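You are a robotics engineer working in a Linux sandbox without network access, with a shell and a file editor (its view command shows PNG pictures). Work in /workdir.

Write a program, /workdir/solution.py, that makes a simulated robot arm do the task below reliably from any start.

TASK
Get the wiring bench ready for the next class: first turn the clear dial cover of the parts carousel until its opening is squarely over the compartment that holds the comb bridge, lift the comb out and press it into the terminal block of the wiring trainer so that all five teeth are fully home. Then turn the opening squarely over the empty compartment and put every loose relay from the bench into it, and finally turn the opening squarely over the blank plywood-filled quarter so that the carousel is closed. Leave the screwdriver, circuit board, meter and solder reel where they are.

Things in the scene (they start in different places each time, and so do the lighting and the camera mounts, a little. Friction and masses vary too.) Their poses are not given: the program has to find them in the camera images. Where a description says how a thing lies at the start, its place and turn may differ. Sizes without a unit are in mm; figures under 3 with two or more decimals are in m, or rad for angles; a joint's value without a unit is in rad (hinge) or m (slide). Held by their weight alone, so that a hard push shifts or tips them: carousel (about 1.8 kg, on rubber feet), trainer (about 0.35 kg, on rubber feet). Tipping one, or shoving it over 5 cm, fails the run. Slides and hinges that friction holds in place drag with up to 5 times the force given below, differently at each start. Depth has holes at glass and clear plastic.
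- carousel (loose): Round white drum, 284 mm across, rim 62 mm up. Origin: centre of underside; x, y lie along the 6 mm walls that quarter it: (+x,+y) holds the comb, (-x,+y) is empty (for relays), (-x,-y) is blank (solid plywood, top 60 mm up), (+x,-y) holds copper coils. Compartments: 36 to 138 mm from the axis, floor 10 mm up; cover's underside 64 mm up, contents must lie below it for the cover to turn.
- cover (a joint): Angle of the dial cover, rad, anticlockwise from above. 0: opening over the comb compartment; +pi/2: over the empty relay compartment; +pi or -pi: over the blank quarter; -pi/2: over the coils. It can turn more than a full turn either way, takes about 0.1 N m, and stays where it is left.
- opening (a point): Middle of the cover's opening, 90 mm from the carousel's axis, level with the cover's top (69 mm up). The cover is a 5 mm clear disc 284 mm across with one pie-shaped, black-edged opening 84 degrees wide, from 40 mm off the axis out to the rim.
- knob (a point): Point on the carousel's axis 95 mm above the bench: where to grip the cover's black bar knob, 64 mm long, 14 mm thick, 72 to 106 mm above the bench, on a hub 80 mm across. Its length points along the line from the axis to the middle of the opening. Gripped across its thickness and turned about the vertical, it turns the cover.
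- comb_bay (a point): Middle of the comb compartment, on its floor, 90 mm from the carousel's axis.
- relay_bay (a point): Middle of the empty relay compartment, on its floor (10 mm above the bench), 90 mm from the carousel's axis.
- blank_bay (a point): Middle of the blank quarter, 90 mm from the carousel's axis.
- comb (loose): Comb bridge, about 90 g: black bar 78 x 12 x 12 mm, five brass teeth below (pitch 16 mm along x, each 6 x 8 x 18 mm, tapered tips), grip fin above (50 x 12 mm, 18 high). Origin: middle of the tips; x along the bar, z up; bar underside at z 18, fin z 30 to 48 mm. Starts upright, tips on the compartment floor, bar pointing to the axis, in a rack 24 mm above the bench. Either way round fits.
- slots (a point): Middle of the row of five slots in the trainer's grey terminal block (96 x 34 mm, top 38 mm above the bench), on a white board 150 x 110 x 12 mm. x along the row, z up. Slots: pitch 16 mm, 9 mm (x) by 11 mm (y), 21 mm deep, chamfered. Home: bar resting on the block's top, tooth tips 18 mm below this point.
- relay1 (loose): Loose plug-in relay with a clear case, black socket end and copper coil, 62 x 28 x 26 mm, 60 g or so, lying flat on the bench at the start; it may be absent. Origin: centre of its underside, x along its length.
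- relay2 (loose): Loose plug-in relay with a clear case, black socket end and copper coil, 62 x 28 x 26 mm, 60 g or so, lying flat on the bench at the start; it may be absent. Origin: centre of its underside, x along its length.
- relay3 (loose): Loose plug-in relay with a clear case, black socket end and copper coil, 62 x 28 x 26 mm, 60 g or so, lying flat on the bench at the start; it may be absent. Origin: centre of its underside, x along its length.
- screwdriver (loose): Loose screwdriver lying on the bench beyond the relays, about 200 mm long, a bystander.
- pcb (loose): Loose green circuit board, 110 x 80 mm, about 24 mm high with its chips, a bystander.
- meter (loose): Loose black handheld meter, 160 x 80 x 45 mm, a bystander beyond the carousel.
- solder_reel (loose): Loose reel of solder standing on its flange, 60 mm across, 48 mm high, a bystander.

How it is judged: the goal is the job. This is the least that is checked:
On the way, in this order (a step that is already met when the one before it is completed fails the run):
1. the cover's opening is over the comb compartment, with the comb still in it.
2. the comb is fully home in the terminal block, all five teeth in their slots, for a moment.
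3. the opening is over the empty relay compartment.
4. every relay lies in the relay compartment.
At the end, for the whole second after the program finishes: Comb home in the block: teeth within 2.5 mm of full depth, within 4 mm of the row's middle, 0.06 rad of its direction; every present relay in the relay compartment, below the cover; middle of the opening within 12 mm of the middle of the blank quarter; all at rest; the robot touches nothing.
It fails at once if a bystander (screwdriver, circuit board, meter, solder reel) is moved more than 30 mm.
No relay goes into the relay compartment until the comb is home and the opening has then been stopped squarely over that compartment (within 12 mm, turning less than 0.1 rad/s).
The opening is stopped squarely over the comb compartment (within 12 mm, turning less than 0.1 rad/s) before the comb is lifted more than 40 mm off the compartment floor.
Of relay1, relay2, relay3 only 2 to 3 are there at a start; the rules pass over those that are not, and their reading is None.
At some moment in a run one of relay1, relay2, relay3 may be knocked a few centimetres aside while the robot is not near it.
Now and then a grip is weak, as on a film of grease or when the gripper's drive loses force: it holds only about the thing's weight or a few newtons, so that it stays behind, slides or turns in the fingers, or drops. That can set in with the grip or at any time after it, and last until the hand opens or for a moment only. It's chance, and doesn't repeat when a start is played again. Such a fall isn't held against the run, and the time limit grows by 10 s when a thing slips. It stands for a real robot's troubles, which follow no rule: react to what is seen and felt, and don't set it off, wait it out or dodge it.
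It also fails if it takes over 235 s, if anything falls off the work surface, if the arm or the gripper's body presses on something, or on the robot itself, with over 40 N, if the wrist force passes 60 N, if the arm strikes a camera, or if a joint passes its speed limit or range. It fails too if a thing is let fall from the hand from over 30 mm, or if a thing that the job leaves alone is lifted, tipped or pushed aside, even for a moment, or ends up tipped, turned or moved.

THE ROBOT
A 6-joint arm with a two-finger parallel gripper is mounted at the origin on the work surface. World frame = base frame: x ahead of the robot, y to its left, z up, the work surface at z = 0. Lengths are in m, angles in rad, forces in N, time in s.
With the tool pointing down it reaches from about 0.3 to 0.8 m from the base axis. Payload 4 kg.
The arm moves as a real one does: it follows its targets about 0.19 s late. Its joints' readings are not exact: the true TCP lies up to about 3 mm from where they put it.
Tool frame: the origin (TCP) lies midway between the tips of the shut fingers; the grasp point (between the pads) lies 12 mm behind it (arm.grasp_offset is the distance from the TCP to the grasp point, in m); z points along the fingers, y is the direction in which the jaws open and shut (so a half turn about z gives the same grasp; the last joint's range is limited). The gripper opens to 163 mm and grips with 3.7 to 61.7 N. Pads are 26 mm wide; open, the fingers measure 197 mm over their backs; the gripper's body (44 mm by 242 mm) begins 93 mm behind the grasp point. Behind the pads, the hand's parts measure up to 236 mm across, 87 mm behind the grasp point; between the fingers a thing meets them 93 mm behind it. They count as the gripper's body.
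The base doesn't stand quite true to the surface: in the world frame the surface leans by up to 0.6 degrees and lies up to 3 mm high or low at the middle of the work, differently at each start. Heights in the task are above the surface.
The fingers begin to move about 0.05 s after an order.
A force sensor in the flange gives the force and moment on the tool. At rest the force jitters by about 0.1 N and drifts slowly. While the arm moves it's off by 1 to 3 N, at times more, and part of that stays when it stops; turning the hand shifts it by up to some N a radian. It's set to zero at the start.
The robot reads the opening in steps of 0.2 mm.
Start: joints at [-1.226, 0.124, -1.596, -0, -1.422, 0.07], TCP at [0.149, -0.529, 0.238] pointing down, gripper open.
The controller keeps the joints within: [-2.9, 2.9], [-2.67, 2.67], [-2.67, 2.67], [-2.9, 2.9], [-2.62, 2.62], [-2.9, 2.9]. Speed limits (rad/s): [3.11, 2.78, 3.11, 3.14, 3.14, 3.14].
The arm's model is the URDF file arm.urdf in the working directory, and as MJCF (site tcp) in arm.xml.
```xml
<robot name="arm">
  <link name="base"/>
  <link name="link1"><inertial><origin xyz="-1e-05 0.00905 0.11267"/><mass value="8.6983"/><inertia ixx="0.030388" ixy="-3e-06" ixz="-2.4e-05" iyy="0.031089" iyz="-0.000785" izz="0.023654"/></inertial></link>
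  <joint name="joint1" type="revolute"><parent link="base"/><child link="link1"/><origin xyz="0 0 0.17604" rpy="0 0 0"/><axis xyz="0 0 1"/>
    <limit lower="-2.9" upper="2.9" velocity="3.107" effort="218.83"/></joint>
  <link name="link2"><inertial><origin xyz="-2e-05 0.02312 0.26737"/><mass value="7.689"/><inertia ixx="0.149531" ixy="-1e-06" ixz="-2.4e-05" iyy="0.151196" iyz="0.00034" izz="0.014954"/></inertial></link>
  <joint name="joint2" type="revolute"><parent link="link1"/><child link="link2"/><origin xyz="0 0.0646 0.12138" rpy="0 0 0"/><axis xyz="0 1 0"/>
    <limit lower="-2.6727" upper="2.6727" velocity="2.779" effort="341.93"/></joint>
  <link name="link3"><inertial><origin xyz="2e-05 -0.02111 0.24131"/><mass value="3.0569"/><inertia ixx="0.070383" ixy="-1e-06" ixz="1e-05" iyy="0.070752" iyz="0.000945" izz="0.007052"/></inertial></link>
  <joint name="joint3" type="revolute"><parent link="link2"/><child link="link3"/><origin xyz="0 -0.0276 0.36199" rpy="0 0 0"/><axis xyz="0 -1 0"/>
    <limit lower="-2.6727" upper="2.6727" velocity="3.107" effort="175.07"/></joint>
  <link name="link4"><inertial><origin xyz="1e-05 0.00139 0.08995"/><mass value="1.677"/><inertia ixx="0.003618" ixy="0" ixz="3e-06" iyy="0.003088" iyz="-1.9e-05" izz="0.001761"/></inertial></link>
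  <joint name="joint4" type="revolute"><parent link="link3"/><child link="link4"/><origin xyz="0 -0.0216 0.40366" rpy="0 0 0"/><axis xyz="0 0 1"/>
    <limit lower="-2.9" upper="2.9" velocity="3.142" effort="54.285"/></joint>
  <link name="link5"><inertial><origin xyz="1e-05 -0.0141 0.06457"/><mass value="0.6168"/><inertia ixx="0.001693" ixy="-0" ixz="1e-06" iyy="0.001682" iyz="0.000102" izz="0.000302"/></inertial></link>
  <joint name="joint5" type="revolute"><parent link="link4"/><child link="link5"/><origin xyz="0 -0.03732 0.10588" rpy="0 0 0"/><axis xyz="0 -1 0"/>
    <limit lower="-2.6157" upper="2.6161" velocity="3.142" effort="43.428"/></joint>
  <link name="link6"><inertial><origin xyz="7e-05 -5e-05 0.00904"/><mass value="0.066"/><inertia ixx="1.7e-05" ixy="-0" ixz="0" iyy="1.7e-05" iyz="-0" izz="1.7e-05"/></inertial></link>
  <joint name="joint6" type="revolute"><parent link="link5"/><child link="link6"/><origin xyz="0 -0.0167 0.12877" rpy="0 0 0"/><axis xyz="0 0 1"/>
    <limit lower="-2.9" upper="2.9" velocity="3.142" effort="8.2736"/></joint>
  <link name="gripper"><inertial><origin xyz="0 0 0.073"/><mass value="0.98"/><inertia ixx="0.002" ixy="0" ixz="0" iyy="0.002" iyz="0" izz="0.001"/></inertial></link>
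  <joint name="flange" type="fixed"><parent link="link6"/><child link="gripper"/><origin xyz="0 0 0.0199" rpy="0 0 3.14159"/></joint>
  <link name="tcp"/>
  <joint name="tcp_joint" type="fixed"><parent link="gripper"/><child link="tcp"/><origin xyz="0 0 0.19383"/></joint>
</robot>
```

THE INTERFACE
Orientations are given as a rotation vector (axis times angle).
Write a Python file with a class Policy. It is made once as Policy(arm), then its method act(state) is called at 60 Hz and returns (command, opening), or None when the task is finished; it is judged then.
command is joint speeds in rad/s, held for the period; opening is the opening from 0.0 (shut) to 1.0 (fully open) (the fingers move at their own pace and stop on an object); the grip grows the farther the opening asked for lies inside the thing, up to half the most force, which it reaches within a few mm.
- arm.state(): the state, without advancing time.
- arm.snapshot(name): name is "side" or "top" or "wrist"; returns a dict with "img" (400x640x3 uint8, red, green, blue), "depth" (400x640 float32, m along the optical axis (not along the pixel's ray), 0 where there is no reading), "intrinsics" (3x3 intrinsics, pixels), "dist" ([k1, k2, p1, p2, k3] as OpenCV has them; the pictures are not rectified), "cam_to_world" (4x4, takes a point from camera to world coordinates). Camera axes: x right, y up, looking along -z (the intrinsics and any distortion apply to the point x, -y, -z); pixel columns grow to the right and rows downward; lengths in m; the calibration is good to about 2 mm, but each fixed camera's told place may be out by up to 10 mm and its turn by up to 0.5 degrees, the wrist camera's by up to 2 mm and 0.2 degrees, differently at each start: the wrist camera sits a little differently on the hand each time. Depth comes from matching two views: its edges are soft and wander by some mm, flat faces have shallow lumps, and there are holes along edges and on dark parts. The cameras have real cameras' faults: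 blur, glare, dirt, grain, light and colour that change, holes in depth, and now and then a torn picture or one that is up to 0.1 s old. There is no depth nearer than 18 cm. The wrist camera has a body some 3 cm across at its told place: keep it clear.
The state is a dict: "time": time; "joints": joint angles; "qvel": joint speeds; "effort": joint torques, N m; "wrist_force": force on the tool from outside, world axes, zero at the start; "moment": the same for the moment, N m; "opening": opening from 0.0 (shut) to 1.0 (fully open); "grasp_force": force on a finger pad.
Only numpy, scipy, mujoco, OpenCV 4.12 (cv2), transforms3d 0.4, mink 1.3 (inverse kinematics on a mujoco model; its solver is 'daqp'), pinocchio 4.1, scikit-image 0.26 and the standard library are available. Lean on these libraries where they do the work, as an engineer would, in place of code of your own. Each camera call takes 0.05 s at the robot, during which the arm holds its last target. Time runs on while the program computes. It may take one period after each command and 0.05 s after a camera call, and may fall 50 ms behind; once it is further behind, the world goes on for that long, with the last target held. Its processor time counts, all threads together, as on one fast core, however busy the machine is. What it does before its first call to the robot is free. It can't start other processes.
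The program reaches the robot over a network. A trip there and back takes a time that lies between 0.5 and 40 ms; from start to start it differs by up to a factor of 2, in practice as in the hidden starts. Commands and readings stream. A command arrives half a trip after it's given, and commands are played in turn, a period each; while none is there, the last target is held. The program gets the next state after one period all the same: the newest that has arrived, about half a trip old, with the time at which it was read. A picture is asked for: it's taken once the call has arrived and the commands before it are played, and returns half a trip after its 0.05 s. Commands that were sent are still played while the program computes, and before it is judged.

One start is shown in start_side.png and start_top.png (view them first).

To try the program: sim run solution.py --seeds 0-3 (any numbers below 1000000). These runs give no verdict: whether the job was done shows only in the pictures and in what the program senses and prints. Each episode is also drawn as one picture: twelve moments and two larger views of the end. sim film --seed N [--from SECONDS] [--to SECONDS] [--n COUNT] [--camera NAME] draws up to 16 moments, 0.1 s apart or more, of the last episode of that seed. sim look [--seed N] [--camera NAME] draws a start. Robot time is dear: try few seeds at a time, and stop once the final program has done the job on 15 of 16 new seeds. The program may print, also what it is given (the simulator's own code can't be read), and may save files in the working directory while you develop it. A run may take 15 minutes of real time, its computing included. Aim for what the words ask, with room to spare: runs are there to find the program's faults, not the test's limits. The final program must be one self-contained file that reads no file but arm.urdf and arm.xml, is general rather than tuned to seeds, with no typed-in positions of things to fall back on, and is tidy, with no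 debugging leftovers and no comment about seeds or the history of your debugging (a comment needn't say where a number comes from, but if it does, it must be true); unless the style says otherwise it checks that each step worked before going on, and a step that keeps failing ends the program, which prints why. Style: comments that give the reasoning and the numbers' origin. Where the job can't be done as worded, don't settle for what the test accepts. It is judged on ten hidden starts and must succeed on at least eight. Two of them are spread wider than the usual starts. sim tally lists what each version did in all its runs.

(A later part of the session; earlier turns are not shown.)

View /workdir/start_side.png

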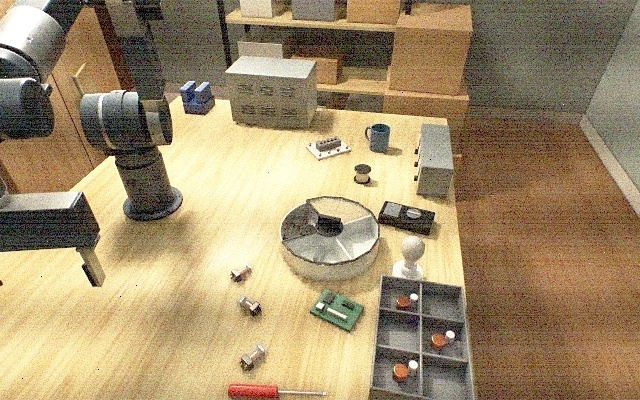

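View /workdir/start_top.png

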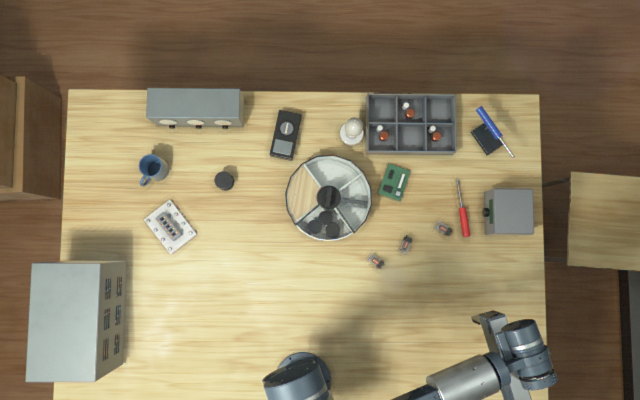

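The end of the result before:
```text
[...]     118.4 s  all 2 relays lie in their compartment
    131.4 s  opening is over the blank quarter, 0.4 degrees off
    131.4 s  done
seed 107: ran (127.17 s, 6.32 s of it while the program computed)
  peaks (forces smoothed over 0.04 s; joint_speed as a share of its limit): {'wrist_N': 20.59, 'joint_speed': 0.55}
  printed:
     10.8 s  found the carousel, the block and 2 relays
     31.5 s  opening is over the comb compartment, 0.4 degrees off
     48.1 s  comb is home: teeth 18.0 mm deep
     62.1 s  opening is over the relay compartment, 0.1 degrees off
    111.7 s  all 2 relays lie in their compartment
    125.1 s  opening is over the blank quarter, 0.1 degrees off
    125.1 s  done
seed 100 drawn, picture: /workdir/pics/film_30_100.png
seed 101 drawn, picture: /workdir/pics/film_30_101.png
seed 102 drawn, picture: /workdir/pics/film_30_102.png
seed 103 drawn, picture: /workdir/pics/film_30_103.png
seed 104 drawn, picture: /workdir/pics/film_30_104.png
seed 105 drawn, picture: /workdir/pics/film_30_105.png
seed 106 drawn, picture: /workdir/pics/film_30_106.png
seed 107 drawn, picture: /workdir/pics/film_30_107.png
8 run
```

```bash
cd /workdir; sim run solution.py --seeds 108-115; python - <<'E'
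import cv2,glob,numpy as np
for k,r in enumerate((range(100,108),range(108,116))):
    t=[]
    for s in r:
        im=cv2.imread(sorted(glob.glob(f'pics/film_*_{s}.png'))[-1]);e=im[675:];e=cv2.resize(e,None,fx=.75,fy=.75,interpolation=cv2.INTER_AREA);e=np.uint8(np.clip(e*(115/e.mean()),0,255));cv2.putText(e,str(s),(5,330),0,.8,(0,255,255),2);t.append(e)
    cv2.imwrite(f'dev/end{k}.png',np.vstack([np.hstack(t[i:i+2]) for i in range(0,8,2)]))
E
```

View /workdir/dev/end0.png

View /workdir/dev/end1.png

```text
seed 108: ran (129.05 s, 8.47 s of it while the program computed)
  peaks (forces smoothed over 0.04 s; joint_speed as a share of its limit): {'wrist_N': 21.79, 'joint_speed': 0.54}
  printed:
     10.9 s  found the carousel, the block and 2 relays
     34.9 s  opening is over the comb compartment, 0.9 degrees off
     51.3 s  comb is home: teeth 18.0 mm deep
     64.5 s  opening is over the relay compartment, 0.3 degrees off
    113.0 s  all 2 relays lie in their compartment
    127.0 s  opening is over the blank quarter, 0.3 degrees off
    127.0 s  done
seed 109: ran (137.87 s, 7.35 s of it while the program computed)
  peaks (forces smoothed over 0.04 s; joint_speed as a share of its limit): {'wrist_N': 17.39, 'joint_speed': 0.54}
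  printed:
     10.8 s  found the carousel, the block and 2 relays
     44.6 s  opening is over the comb compartment, 0.2 degrees off
     61.8 s  comb is home: teeth 17.9 mm deep
     74.4 s  opening is over the relay compartment, 0.9 degrees off
    121.3 s  all 2 relays lie in their compartment
    135.9 s  opening is over the blank quarter, 1.1 degrees off
    135.9 s  done
seed 110: ran (149.47 s, 8.4 s of it while the program computed)
  peaks (forces smoothed over 0.04 s; joint_speed as a share of its limit): {'wrist_N': 18.19, 'joint_speed': 0.55}
  printed:
     10.8 s  found the carousel, the block and 3 relays
     35.2 s  opening is over the comb compartment, 0.0 degrees off
     52.2 s  comb is home: teeth 18.2 mm deep
     65.4 s  opening is over the relay compartment, 0.0 degrees off
     94.6 s  the grip did not hold
    134.8 s  all 3 relays lie in their compartment
    147.5 s  opening is over the blank quarter, 0.1 degrees off
    147.5 s  done
seed 111: ran (175.55 s, 8.39 s of it while the program computed)
  peaks (forces smoothed over 0.04 s; joint_speed as a share of its limit): {'wrist_N': 23.41, 'joint_speed': 0.55}
  printed:
     10.9 s  found the carousel, the block and 3 relays
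     33.7 s  opening is over the comb compartment, 0.5 degrees off
     51.7 s  comb is home: teeth 18.1 mm deep
     64.8 s  opening is over the relay compartment, 0.5 degrees off
     69.3 s  moving a relay into the open
     95.9 s  the grip did not hold
    123.4 s  the grip did not hold
    161.2 s  all 3 relays lie in their compartment
    173.5 s  opening is over the blank quarter, 0.3 degrees off
    173.5 s  done
seed 112: ran (153.23 s, 7.58 s of it while the program computed)
  peaks (forces smoothed over 0.04 s; joint_speed as a share of its limit): {'wrist_N': 18.04, 'joint_speed': 0.56}
  printed:
     10.9 s  found the carousel, the block and 3 relays
     34.3 s  opening is over the comb compartment, 0.6 degrees off
     51.4 s  comb is home: teeth 18.0 mm deep
     67.1 s  opening is over the relay compartment, 0.7 degrees off
     75.6 s  the grip did not hold
    137.2 s  all 3 relays lie in their compartment
    151.0 s  opening is over the blank quarter, 0.1 degrees off
    151.0 s  done
seed 113: ran (127.77 s, 7.06 s of it while the program computed)
  peaks (forces smoothed over 0.04 s; joint_speed as a share of its limit): {'wrist_N': 23.29, 'joint_speed': 0.55}
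  printed:
     10.8 s  found the carousel, the block and 2 relays
     33.3 s  opening is over the comb compartment, 0.3 degrees off
     50.7 s  comb is home: teeth 18.0 mm deep
     64.3 s  opening is over the relay compartment, 0.7 degrees off
    112.8 s  all 2 relays lie in their compartment
    125.7 s  opening is over the blank quarter, 0.7 degrees off
    125.7 s  done
seed 114: ran (149.35 s, 8.36 s of it while the program computed)
  peaks (forces smoothed over 0.04 s; joint_speed as a share of its limit): {'wrist_N': 15.18, 'joint_speed': 0.55}
  printed:
     10.8 s  found the carousel, the block and 3 relays
     33.7 s  opening is over the comb compartment, 0.1 degrees off
     51.7 s  comb is home: teeth 17.9 mm deep
     64.2 s  opening is over the relay compartment, 0.1 degrees off
    115.1 s  the grip did not hold
    134.2 s  all 3 relays lie in their compartment
    147.3 s  opening is over the blank quarter, 0.7 degrees off
    147.3 s  done
seed 115: ran (130.07 s, 7.86 s of it while the program computed)
  peaks (forces smoothed over 0.04 s; joint_speed as a share of its limit): {'wrist_N': 18.66, 'joint_speed': 0.55}
  printed:
     10.8 s  found the carousel, the block and 2 relays
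     34.1 s  opening is over the comb compartment, 0.6 degrees off
     51.7 s  comb is home: teeth 18.2 mm deep
     65.4 s  opening is over the relay compartment, 0.4 degrees off
    114.3 s  all 2 relays lie in their compartment
    128.1 s  opening is over the blank quarter, 0.8 degrees off
    128.1 s  done
seed 108 drawn, picture: /workdir/pics/film_38_108.png
seed 109 drawn, picture: /workdir/pics/film_38_109.png
seed 110 drawn, picture: /workdir/pics/film_38_110.png
seed 111 drawn, picture: /workdir/pics/film_38_111.png
seed 112 drawn, picture: /workdir/pics/film_38_112.png
seed 113 drawn, picture: /workdir/pics/film_38_113.png
seed 114 drawn, picture: /workdir/pics/film_38_114.png
seed 115 drawn, picture: /workdir/pics/film_38_115.png
8 run
```

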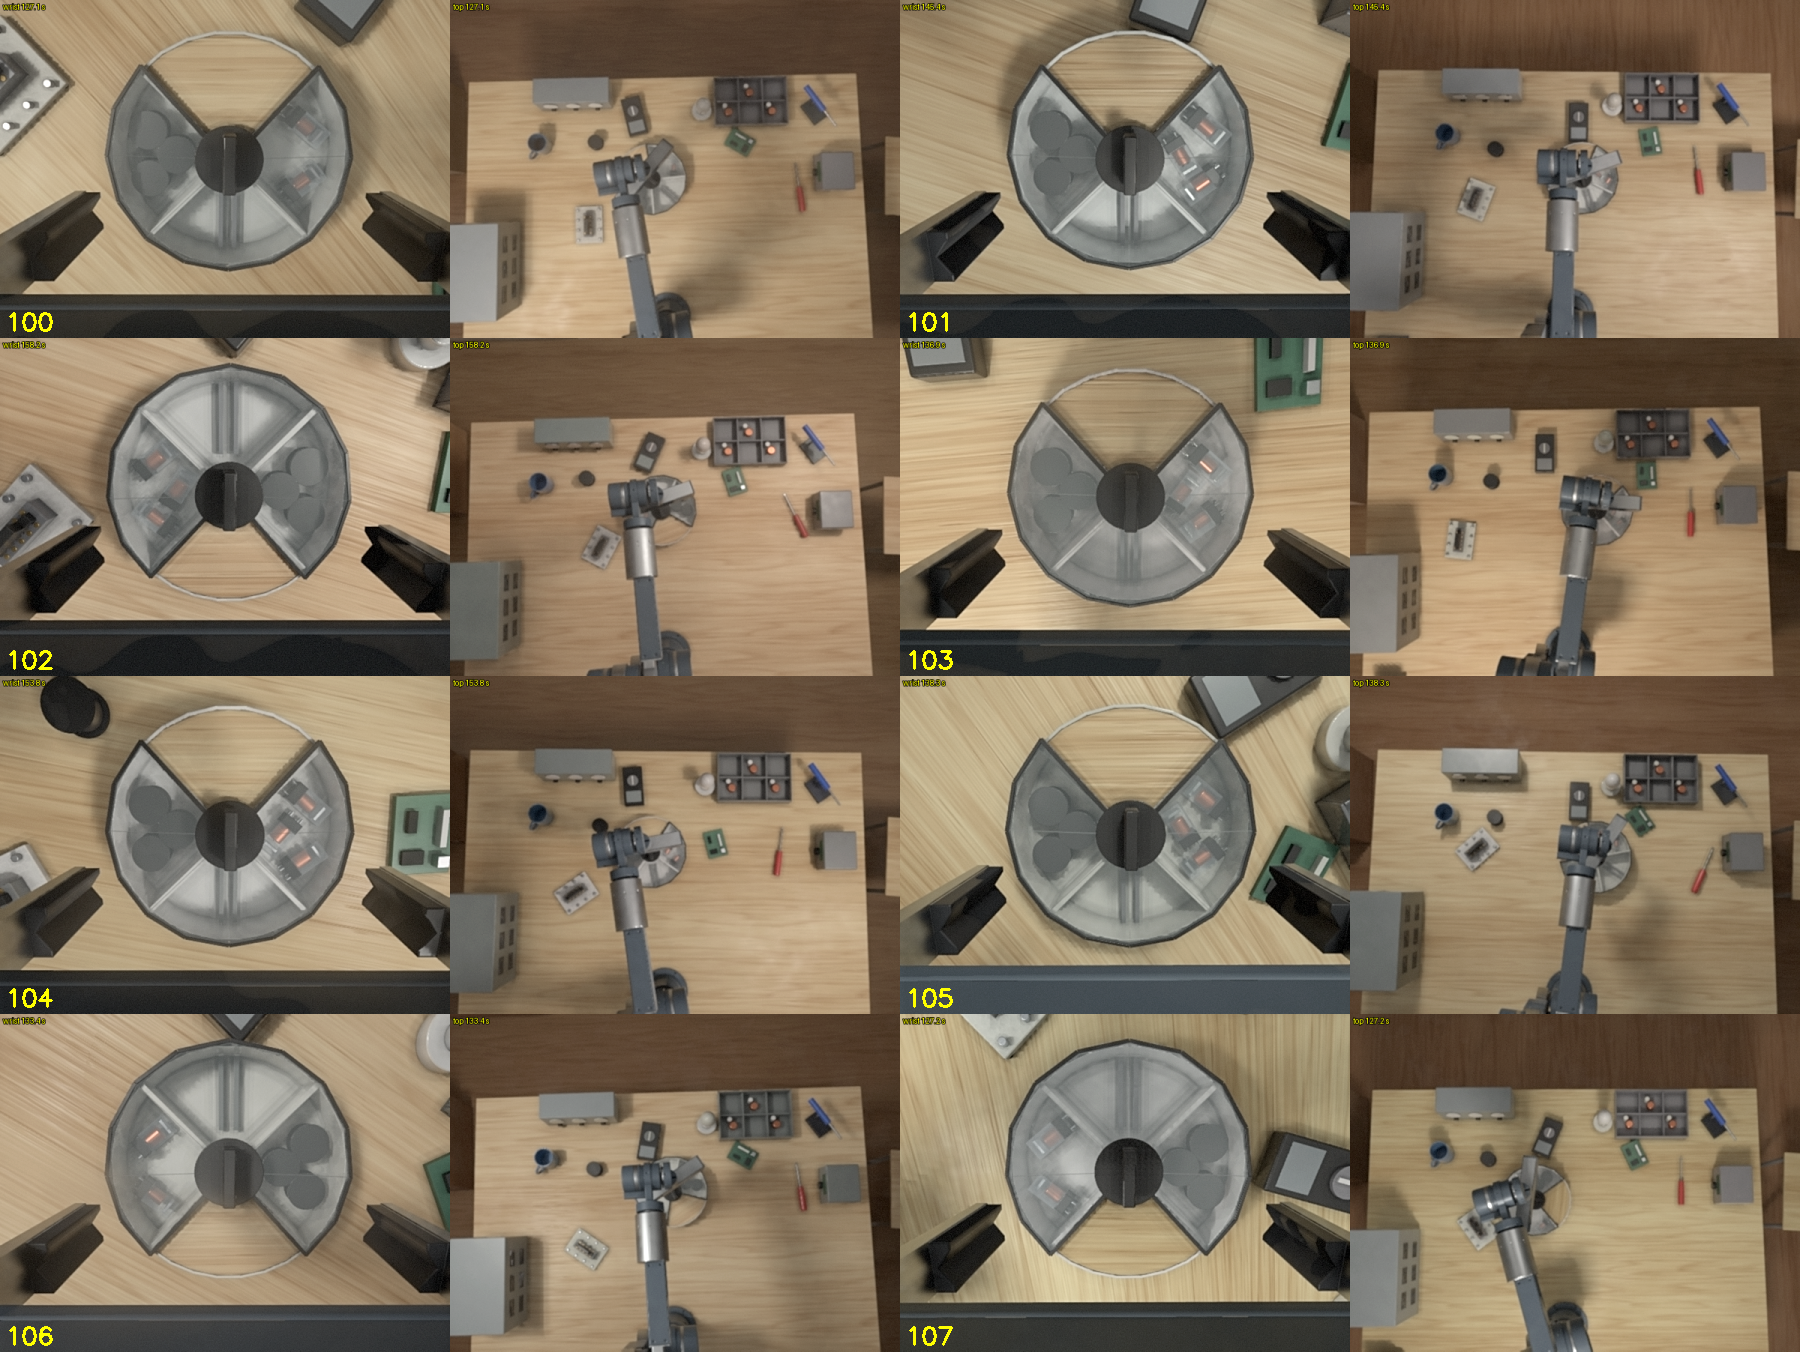

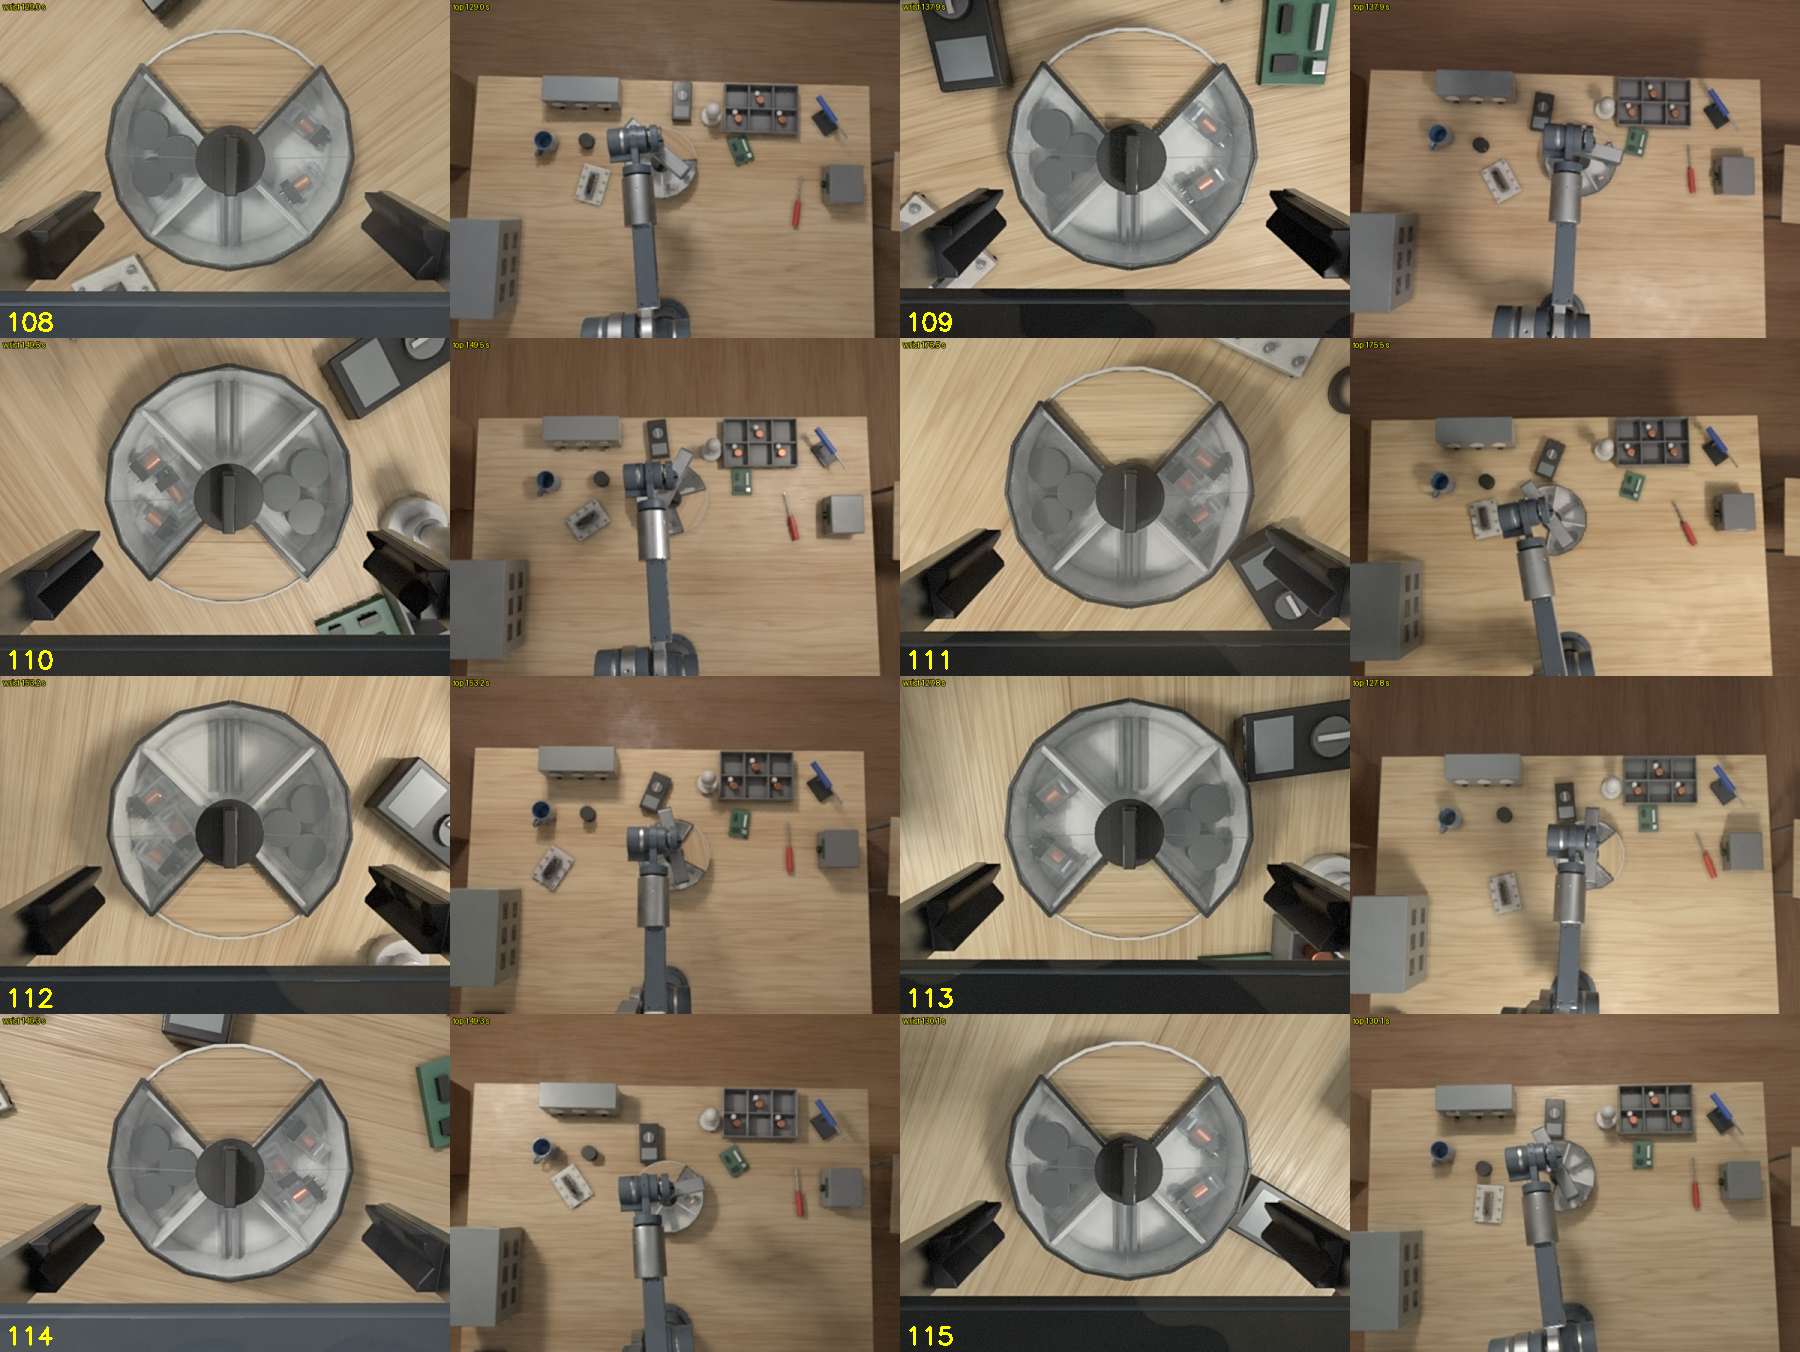

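```bash
cd /workdir; sim film --seed 111 --from 66 --to 100 --n 12 --camera wrist; sim tally solution.py; grep -n -i "seed\|debug\|pickle" solution.py; ls pics | grep part
```

```text
picture: /workdir/pics/part_1_111.png
versions 1-3: 5 runs
version 4, dev/run.py: 4 runs, on seeds 2-5; peak wrist force 26 N, highest fall 0 mm, largest shift of a thing to be left alone 0 mm
version 5, dev/run_cbench.py: 1 runs, on seeds 6; peak wrist force 46 N, highest fall 0 mm, largest shift of a thing to be left alone 0 mm
version 6, dev/run_cblock.py: 1 runs, on seeds 7; peak wrist force 40 N, highest fall 0 mm, largest shift of a thing to be left alone 0 mm
version 7, dev/run_cbench.py: 1 runs, on seeds 6; peak wrist force 24 N, highest fall 0 mm, largest shift of a thing to be left alone 0 mm
version 8, dev/run_cblock.py: 1 runs, on seeds 7; peak wrist force 23 N, highest fall 9 mm, largest shift of a thing to be left alone 0 mm
version 9, dev/run_ccover.py: 1 runs, on seeds 8; peak wrist force 28 N, highest fall 0 mm, largest shift of a thing to be left alone 0 mm
version 10, dev/run_cbay.py: 1 runs, on seeds 9; peak wrist force 55 N, highest fall 0 mm, largest shift of a thing to be left alone 0 mm
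version 11, dev/run_r.py: 1 runs, on seeds 3; peak wrist force 46 N, highest fall 6 mm, largest shift of a thing to be left alone 0 mm
version 12, dev/run_d.py: 1 runs, on seeds 9; peak wrist force 19 N, highest fall 41 mm, largest shift of a thing to be left alone 0 mm
version 13, dev/run.py: 4 runs, on seeds 10-13; peak wrist force 22 N, highest fall 0 mm, largest shift of a thing to be left alone 2 mm
version 14, dev/run_p.py: 1 runs, on seeds 14; peak wrist force 24 N, highest fall 0 mm, largest shift of a thing to be left alone 0 mm
version 15, solution.py as it stands: 16 runs, on seeds 100-115; peak wrist force 28 N, highest fall 9 mm, largest shift of a thing to be left alone 113 mm
part_0_6.png
part_1_111.png
```

```bash
cd /workdir; python - <<'E'
import cv2,glob,numpy as np
for k,r in enumerate((range(100,108),range(108,116))):
    t=[]
    for s in r:
        im=cv2.imread(sorted(glob.glob(f'pics/film_*_{s}.png'))[-1]);e=np.hstack([im[:225,:300],im[450:675,900:]])[60:]
        e=cv2.resize(e,None,fx=1.5,fy=1.5,interpolation=cv2.INTER_CUBIC);e=np.uint8(np.clip(e*(115/e.mean()),0,255));cv2.putText(e,str(s),(5,240),0,.8,(0,255,255),2);t.append(e)
    cv2.imwrite(f'dev/end{k}.png',np.vstack([np.hstack(t[i:i+2]) for i in range(0,8,2)]))
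E
sim tally | tail -5
```

View /workdir/dev/end0.png

View /workdir/dev/end1.png

View /workdir/pics/part_1_111.png

```text
version 11, dev/run_r.py: 1 runs, on seeds 3; peak wrist force 46 N, highest fall 6 mm, largest shift of a thing to be left alone 0 mm
version 12, dev/run_d.py: 1 runs, on seeds 9; peak wrist force 19 N, highest fall 41 mm, largest shift of a thing to be left alone 0 mm
version 13, dev/run.py: 4 runs, on seeds 10-13; peak wrist force 22 N, highest fall 0 mm, largest shift of a thing to be left alone 2 mm
version 14, dev/run_p.py: 1 runs, on seeds 14; peak wrist force 24 N, highest fall 0 mm, largest shift of a thing to be left alone 0 mm
version 15, solution.py as it stands: 16 runs, on seeds 100-115; peak wrist force 28 N, highest fall 9 mm, largest shift of a thing to be left alone 113 mm
```

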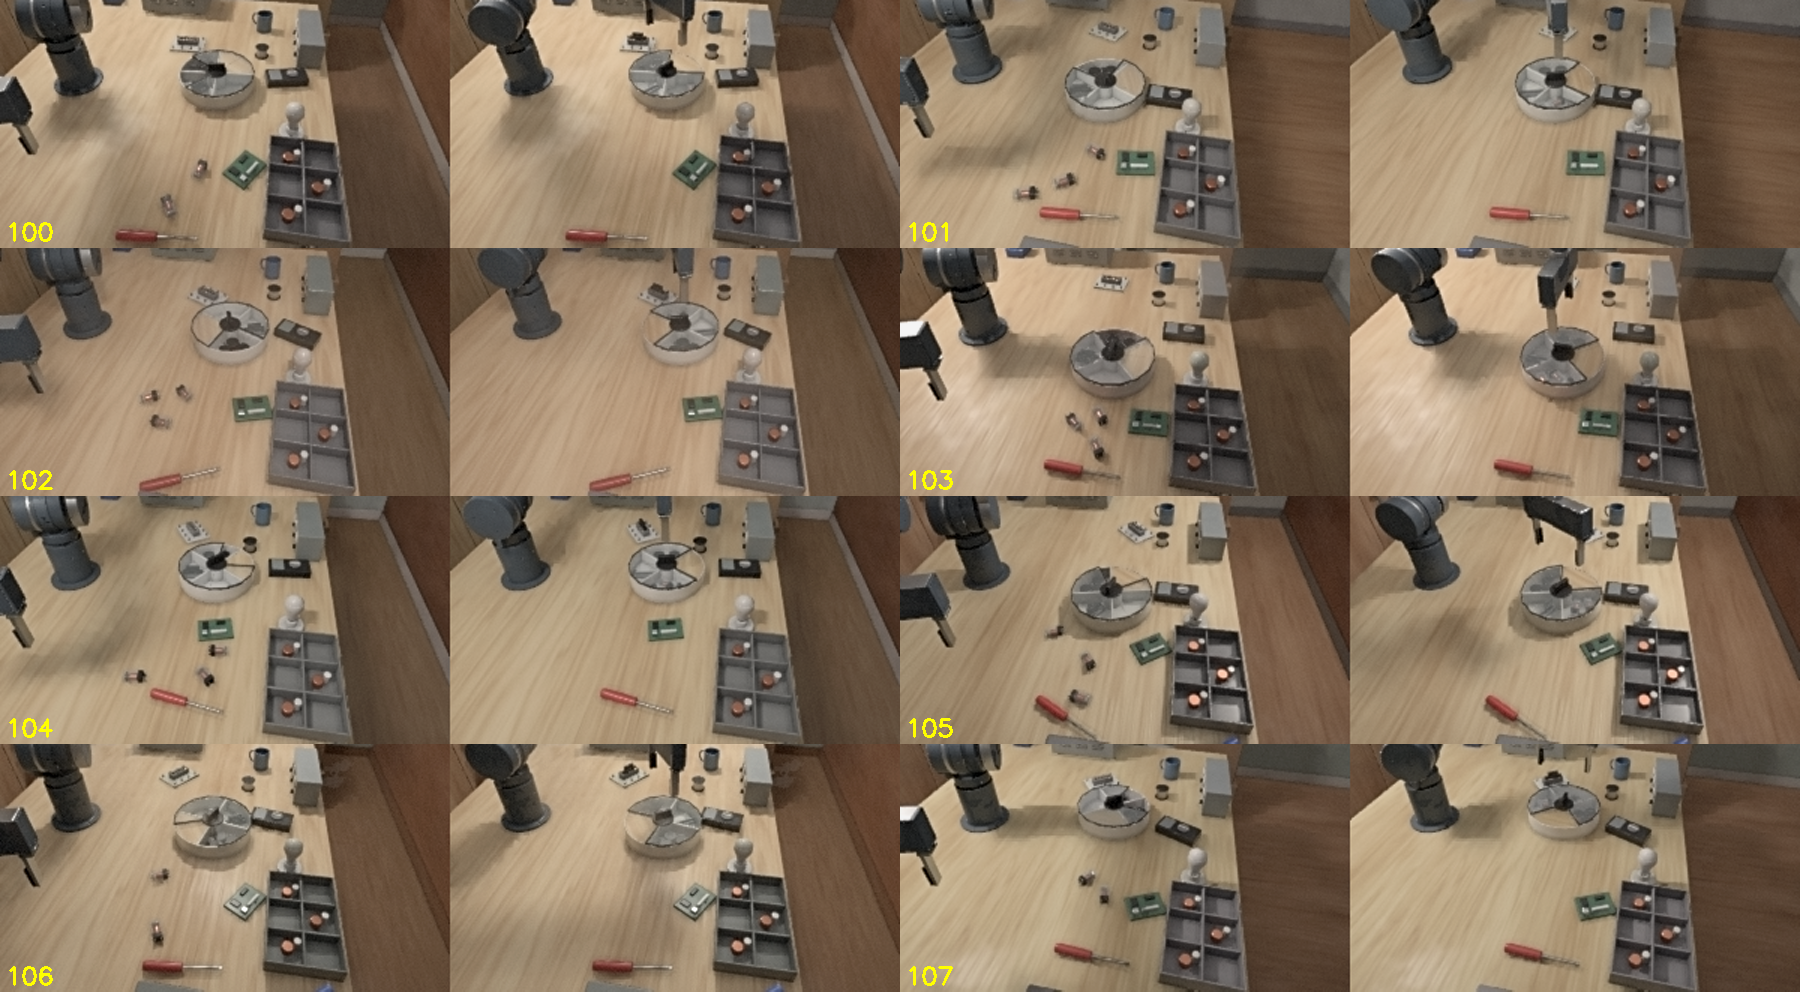

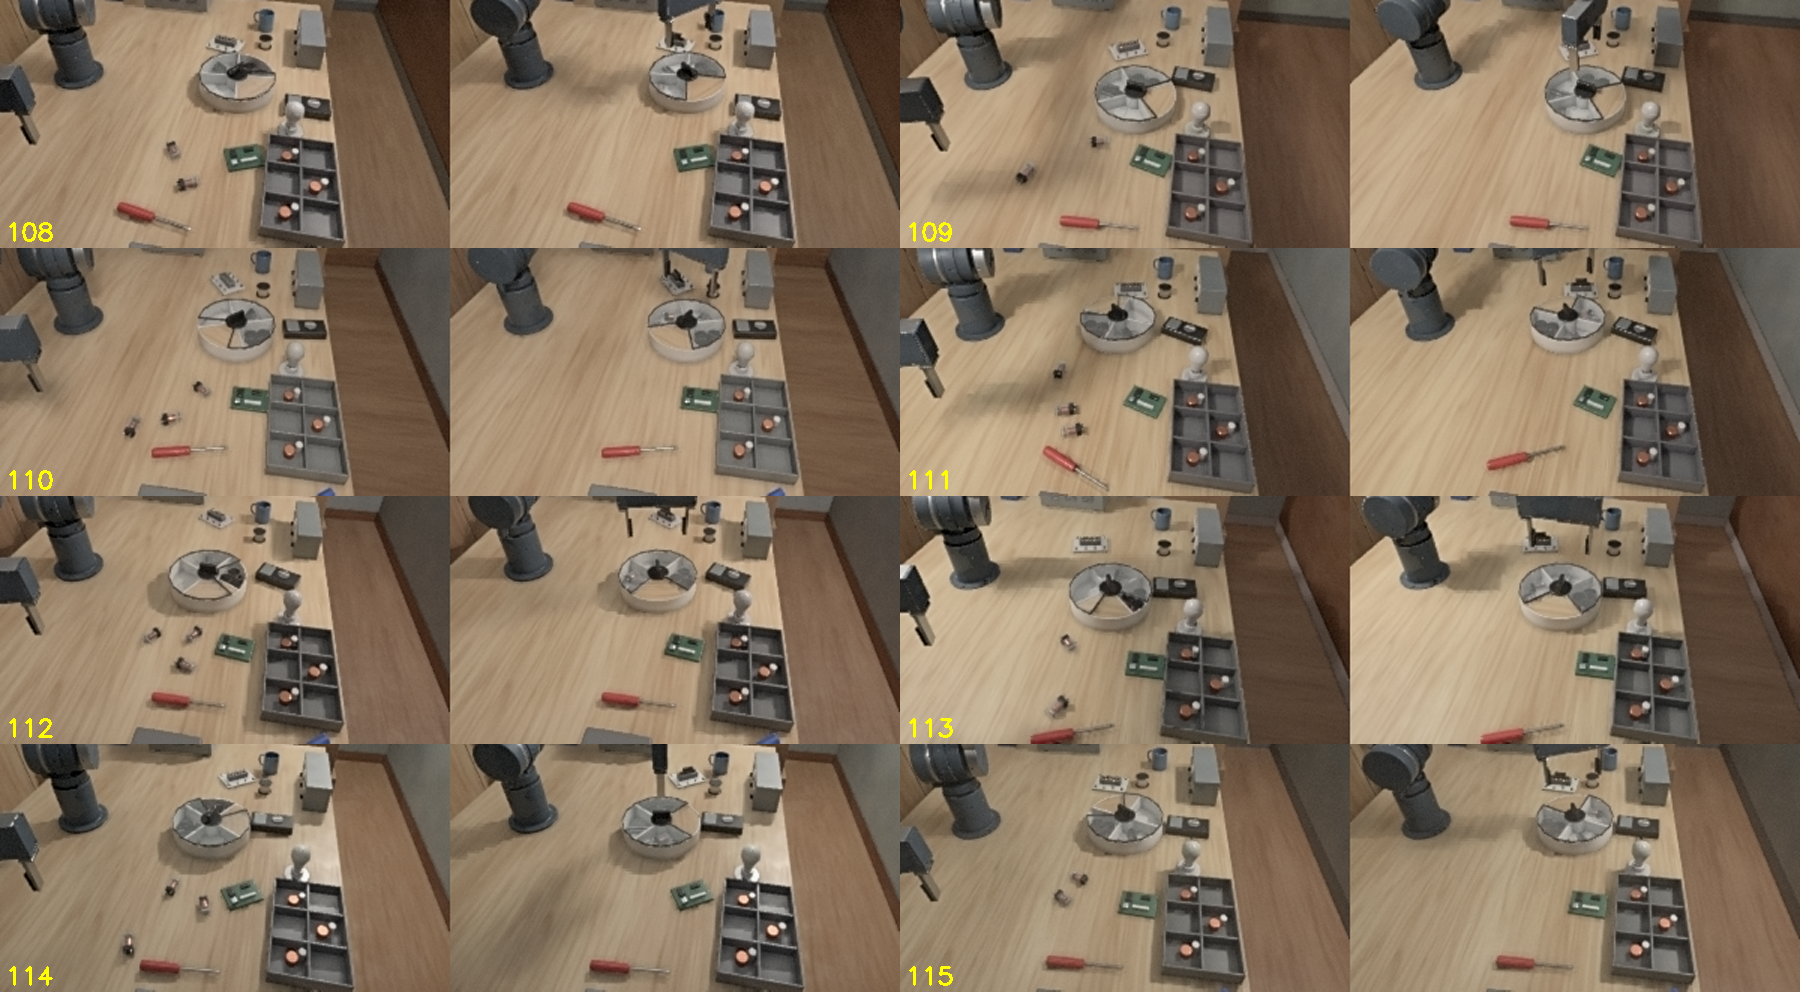

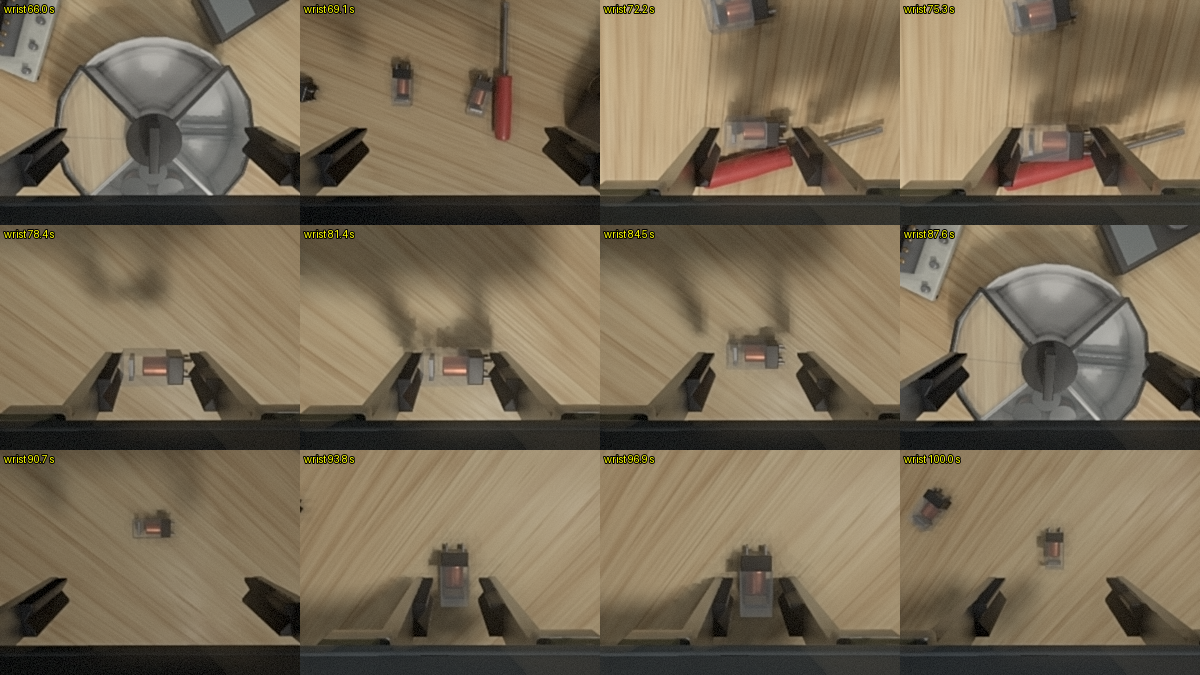

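```bash
cd /workdir; sim film --seed 111 --from 0 --to 90 --n 16 --camera side
```

View /workdir/pics/part_2_111.png

```text
picture: /workdir/pics/part_2_111.png
```

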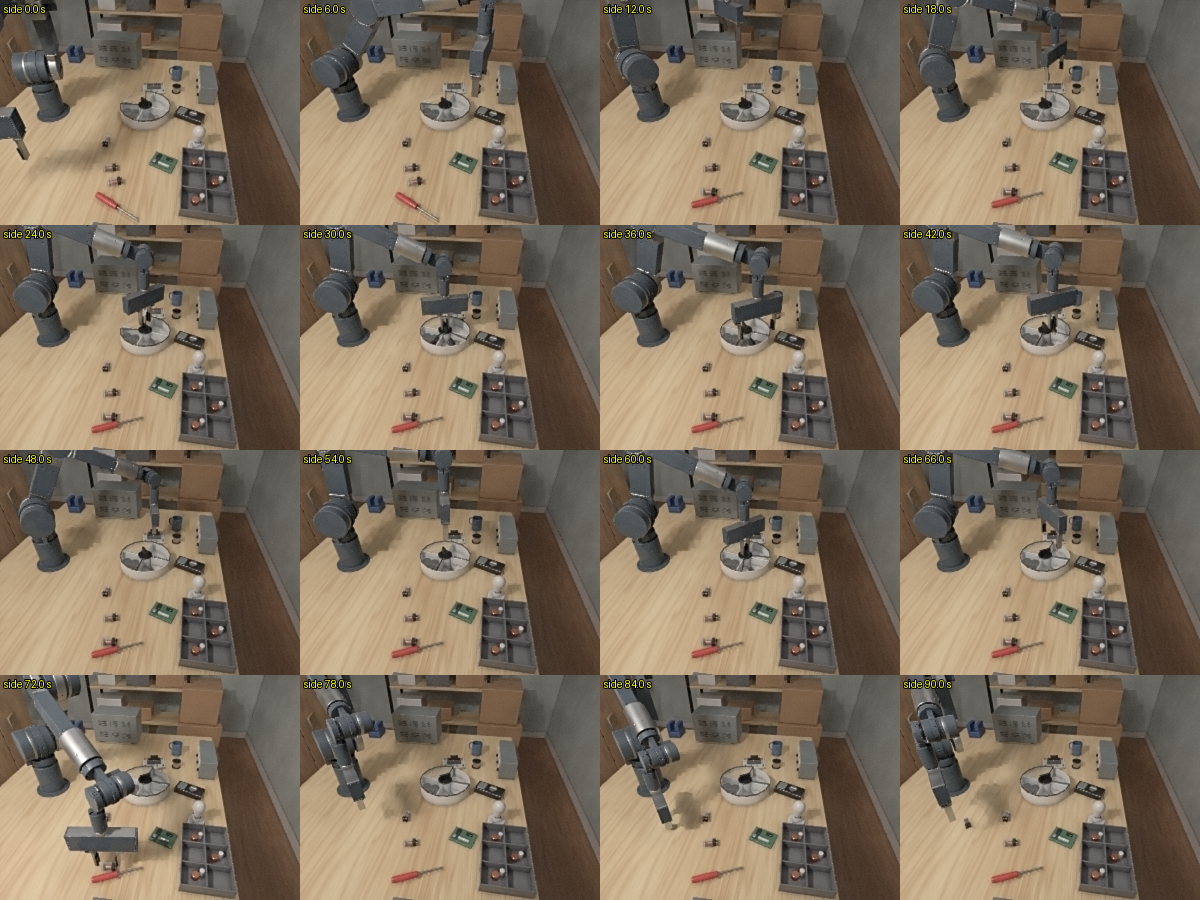

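```bash
cd /workdir; sim film --seed 111 --from 6 --to 12 --n 12 --camera side; rm -rf __pycache__ m.png m2.png; python -c "import ast;ast.parse(open('solution.py').read())"; sim tally solution.py | tail -1
```

View /workdir/pics/part_3_111.png

```text
picture: /workdir/pics/part_3_111.png
version 15, solution.py as it stands: 16 runs, on seeds 100-115; peak wrist force 28 N, highest fall 9 mm, largest shift of a thing to be left alone 113 mm
```

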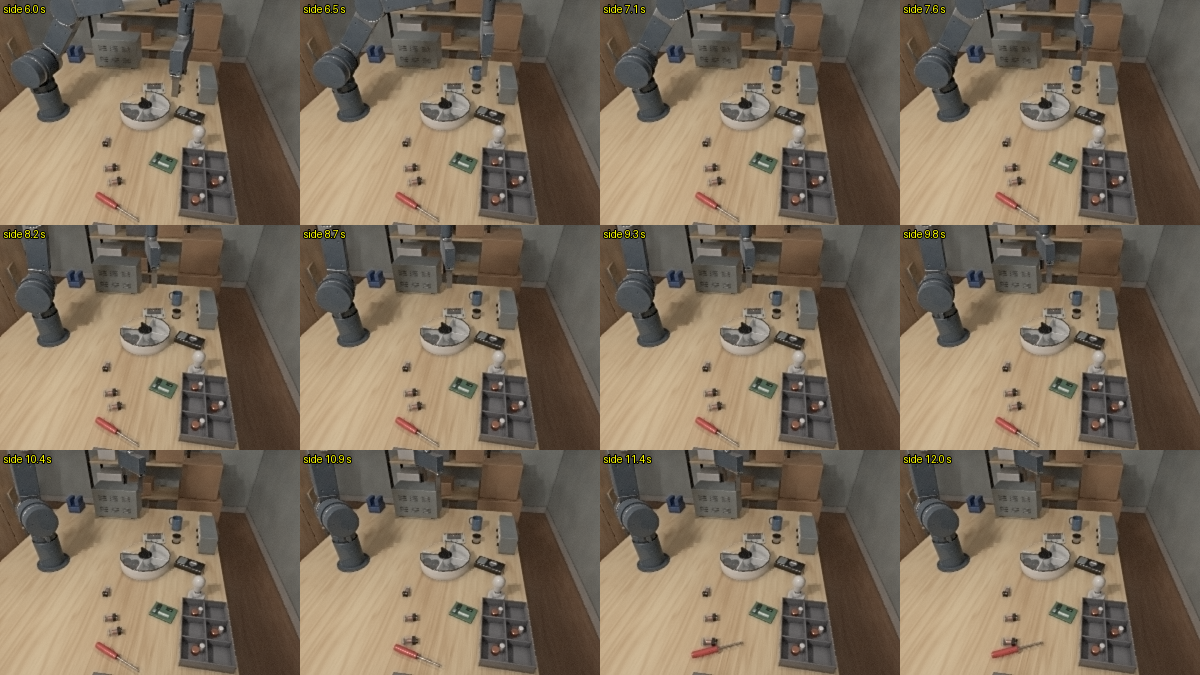

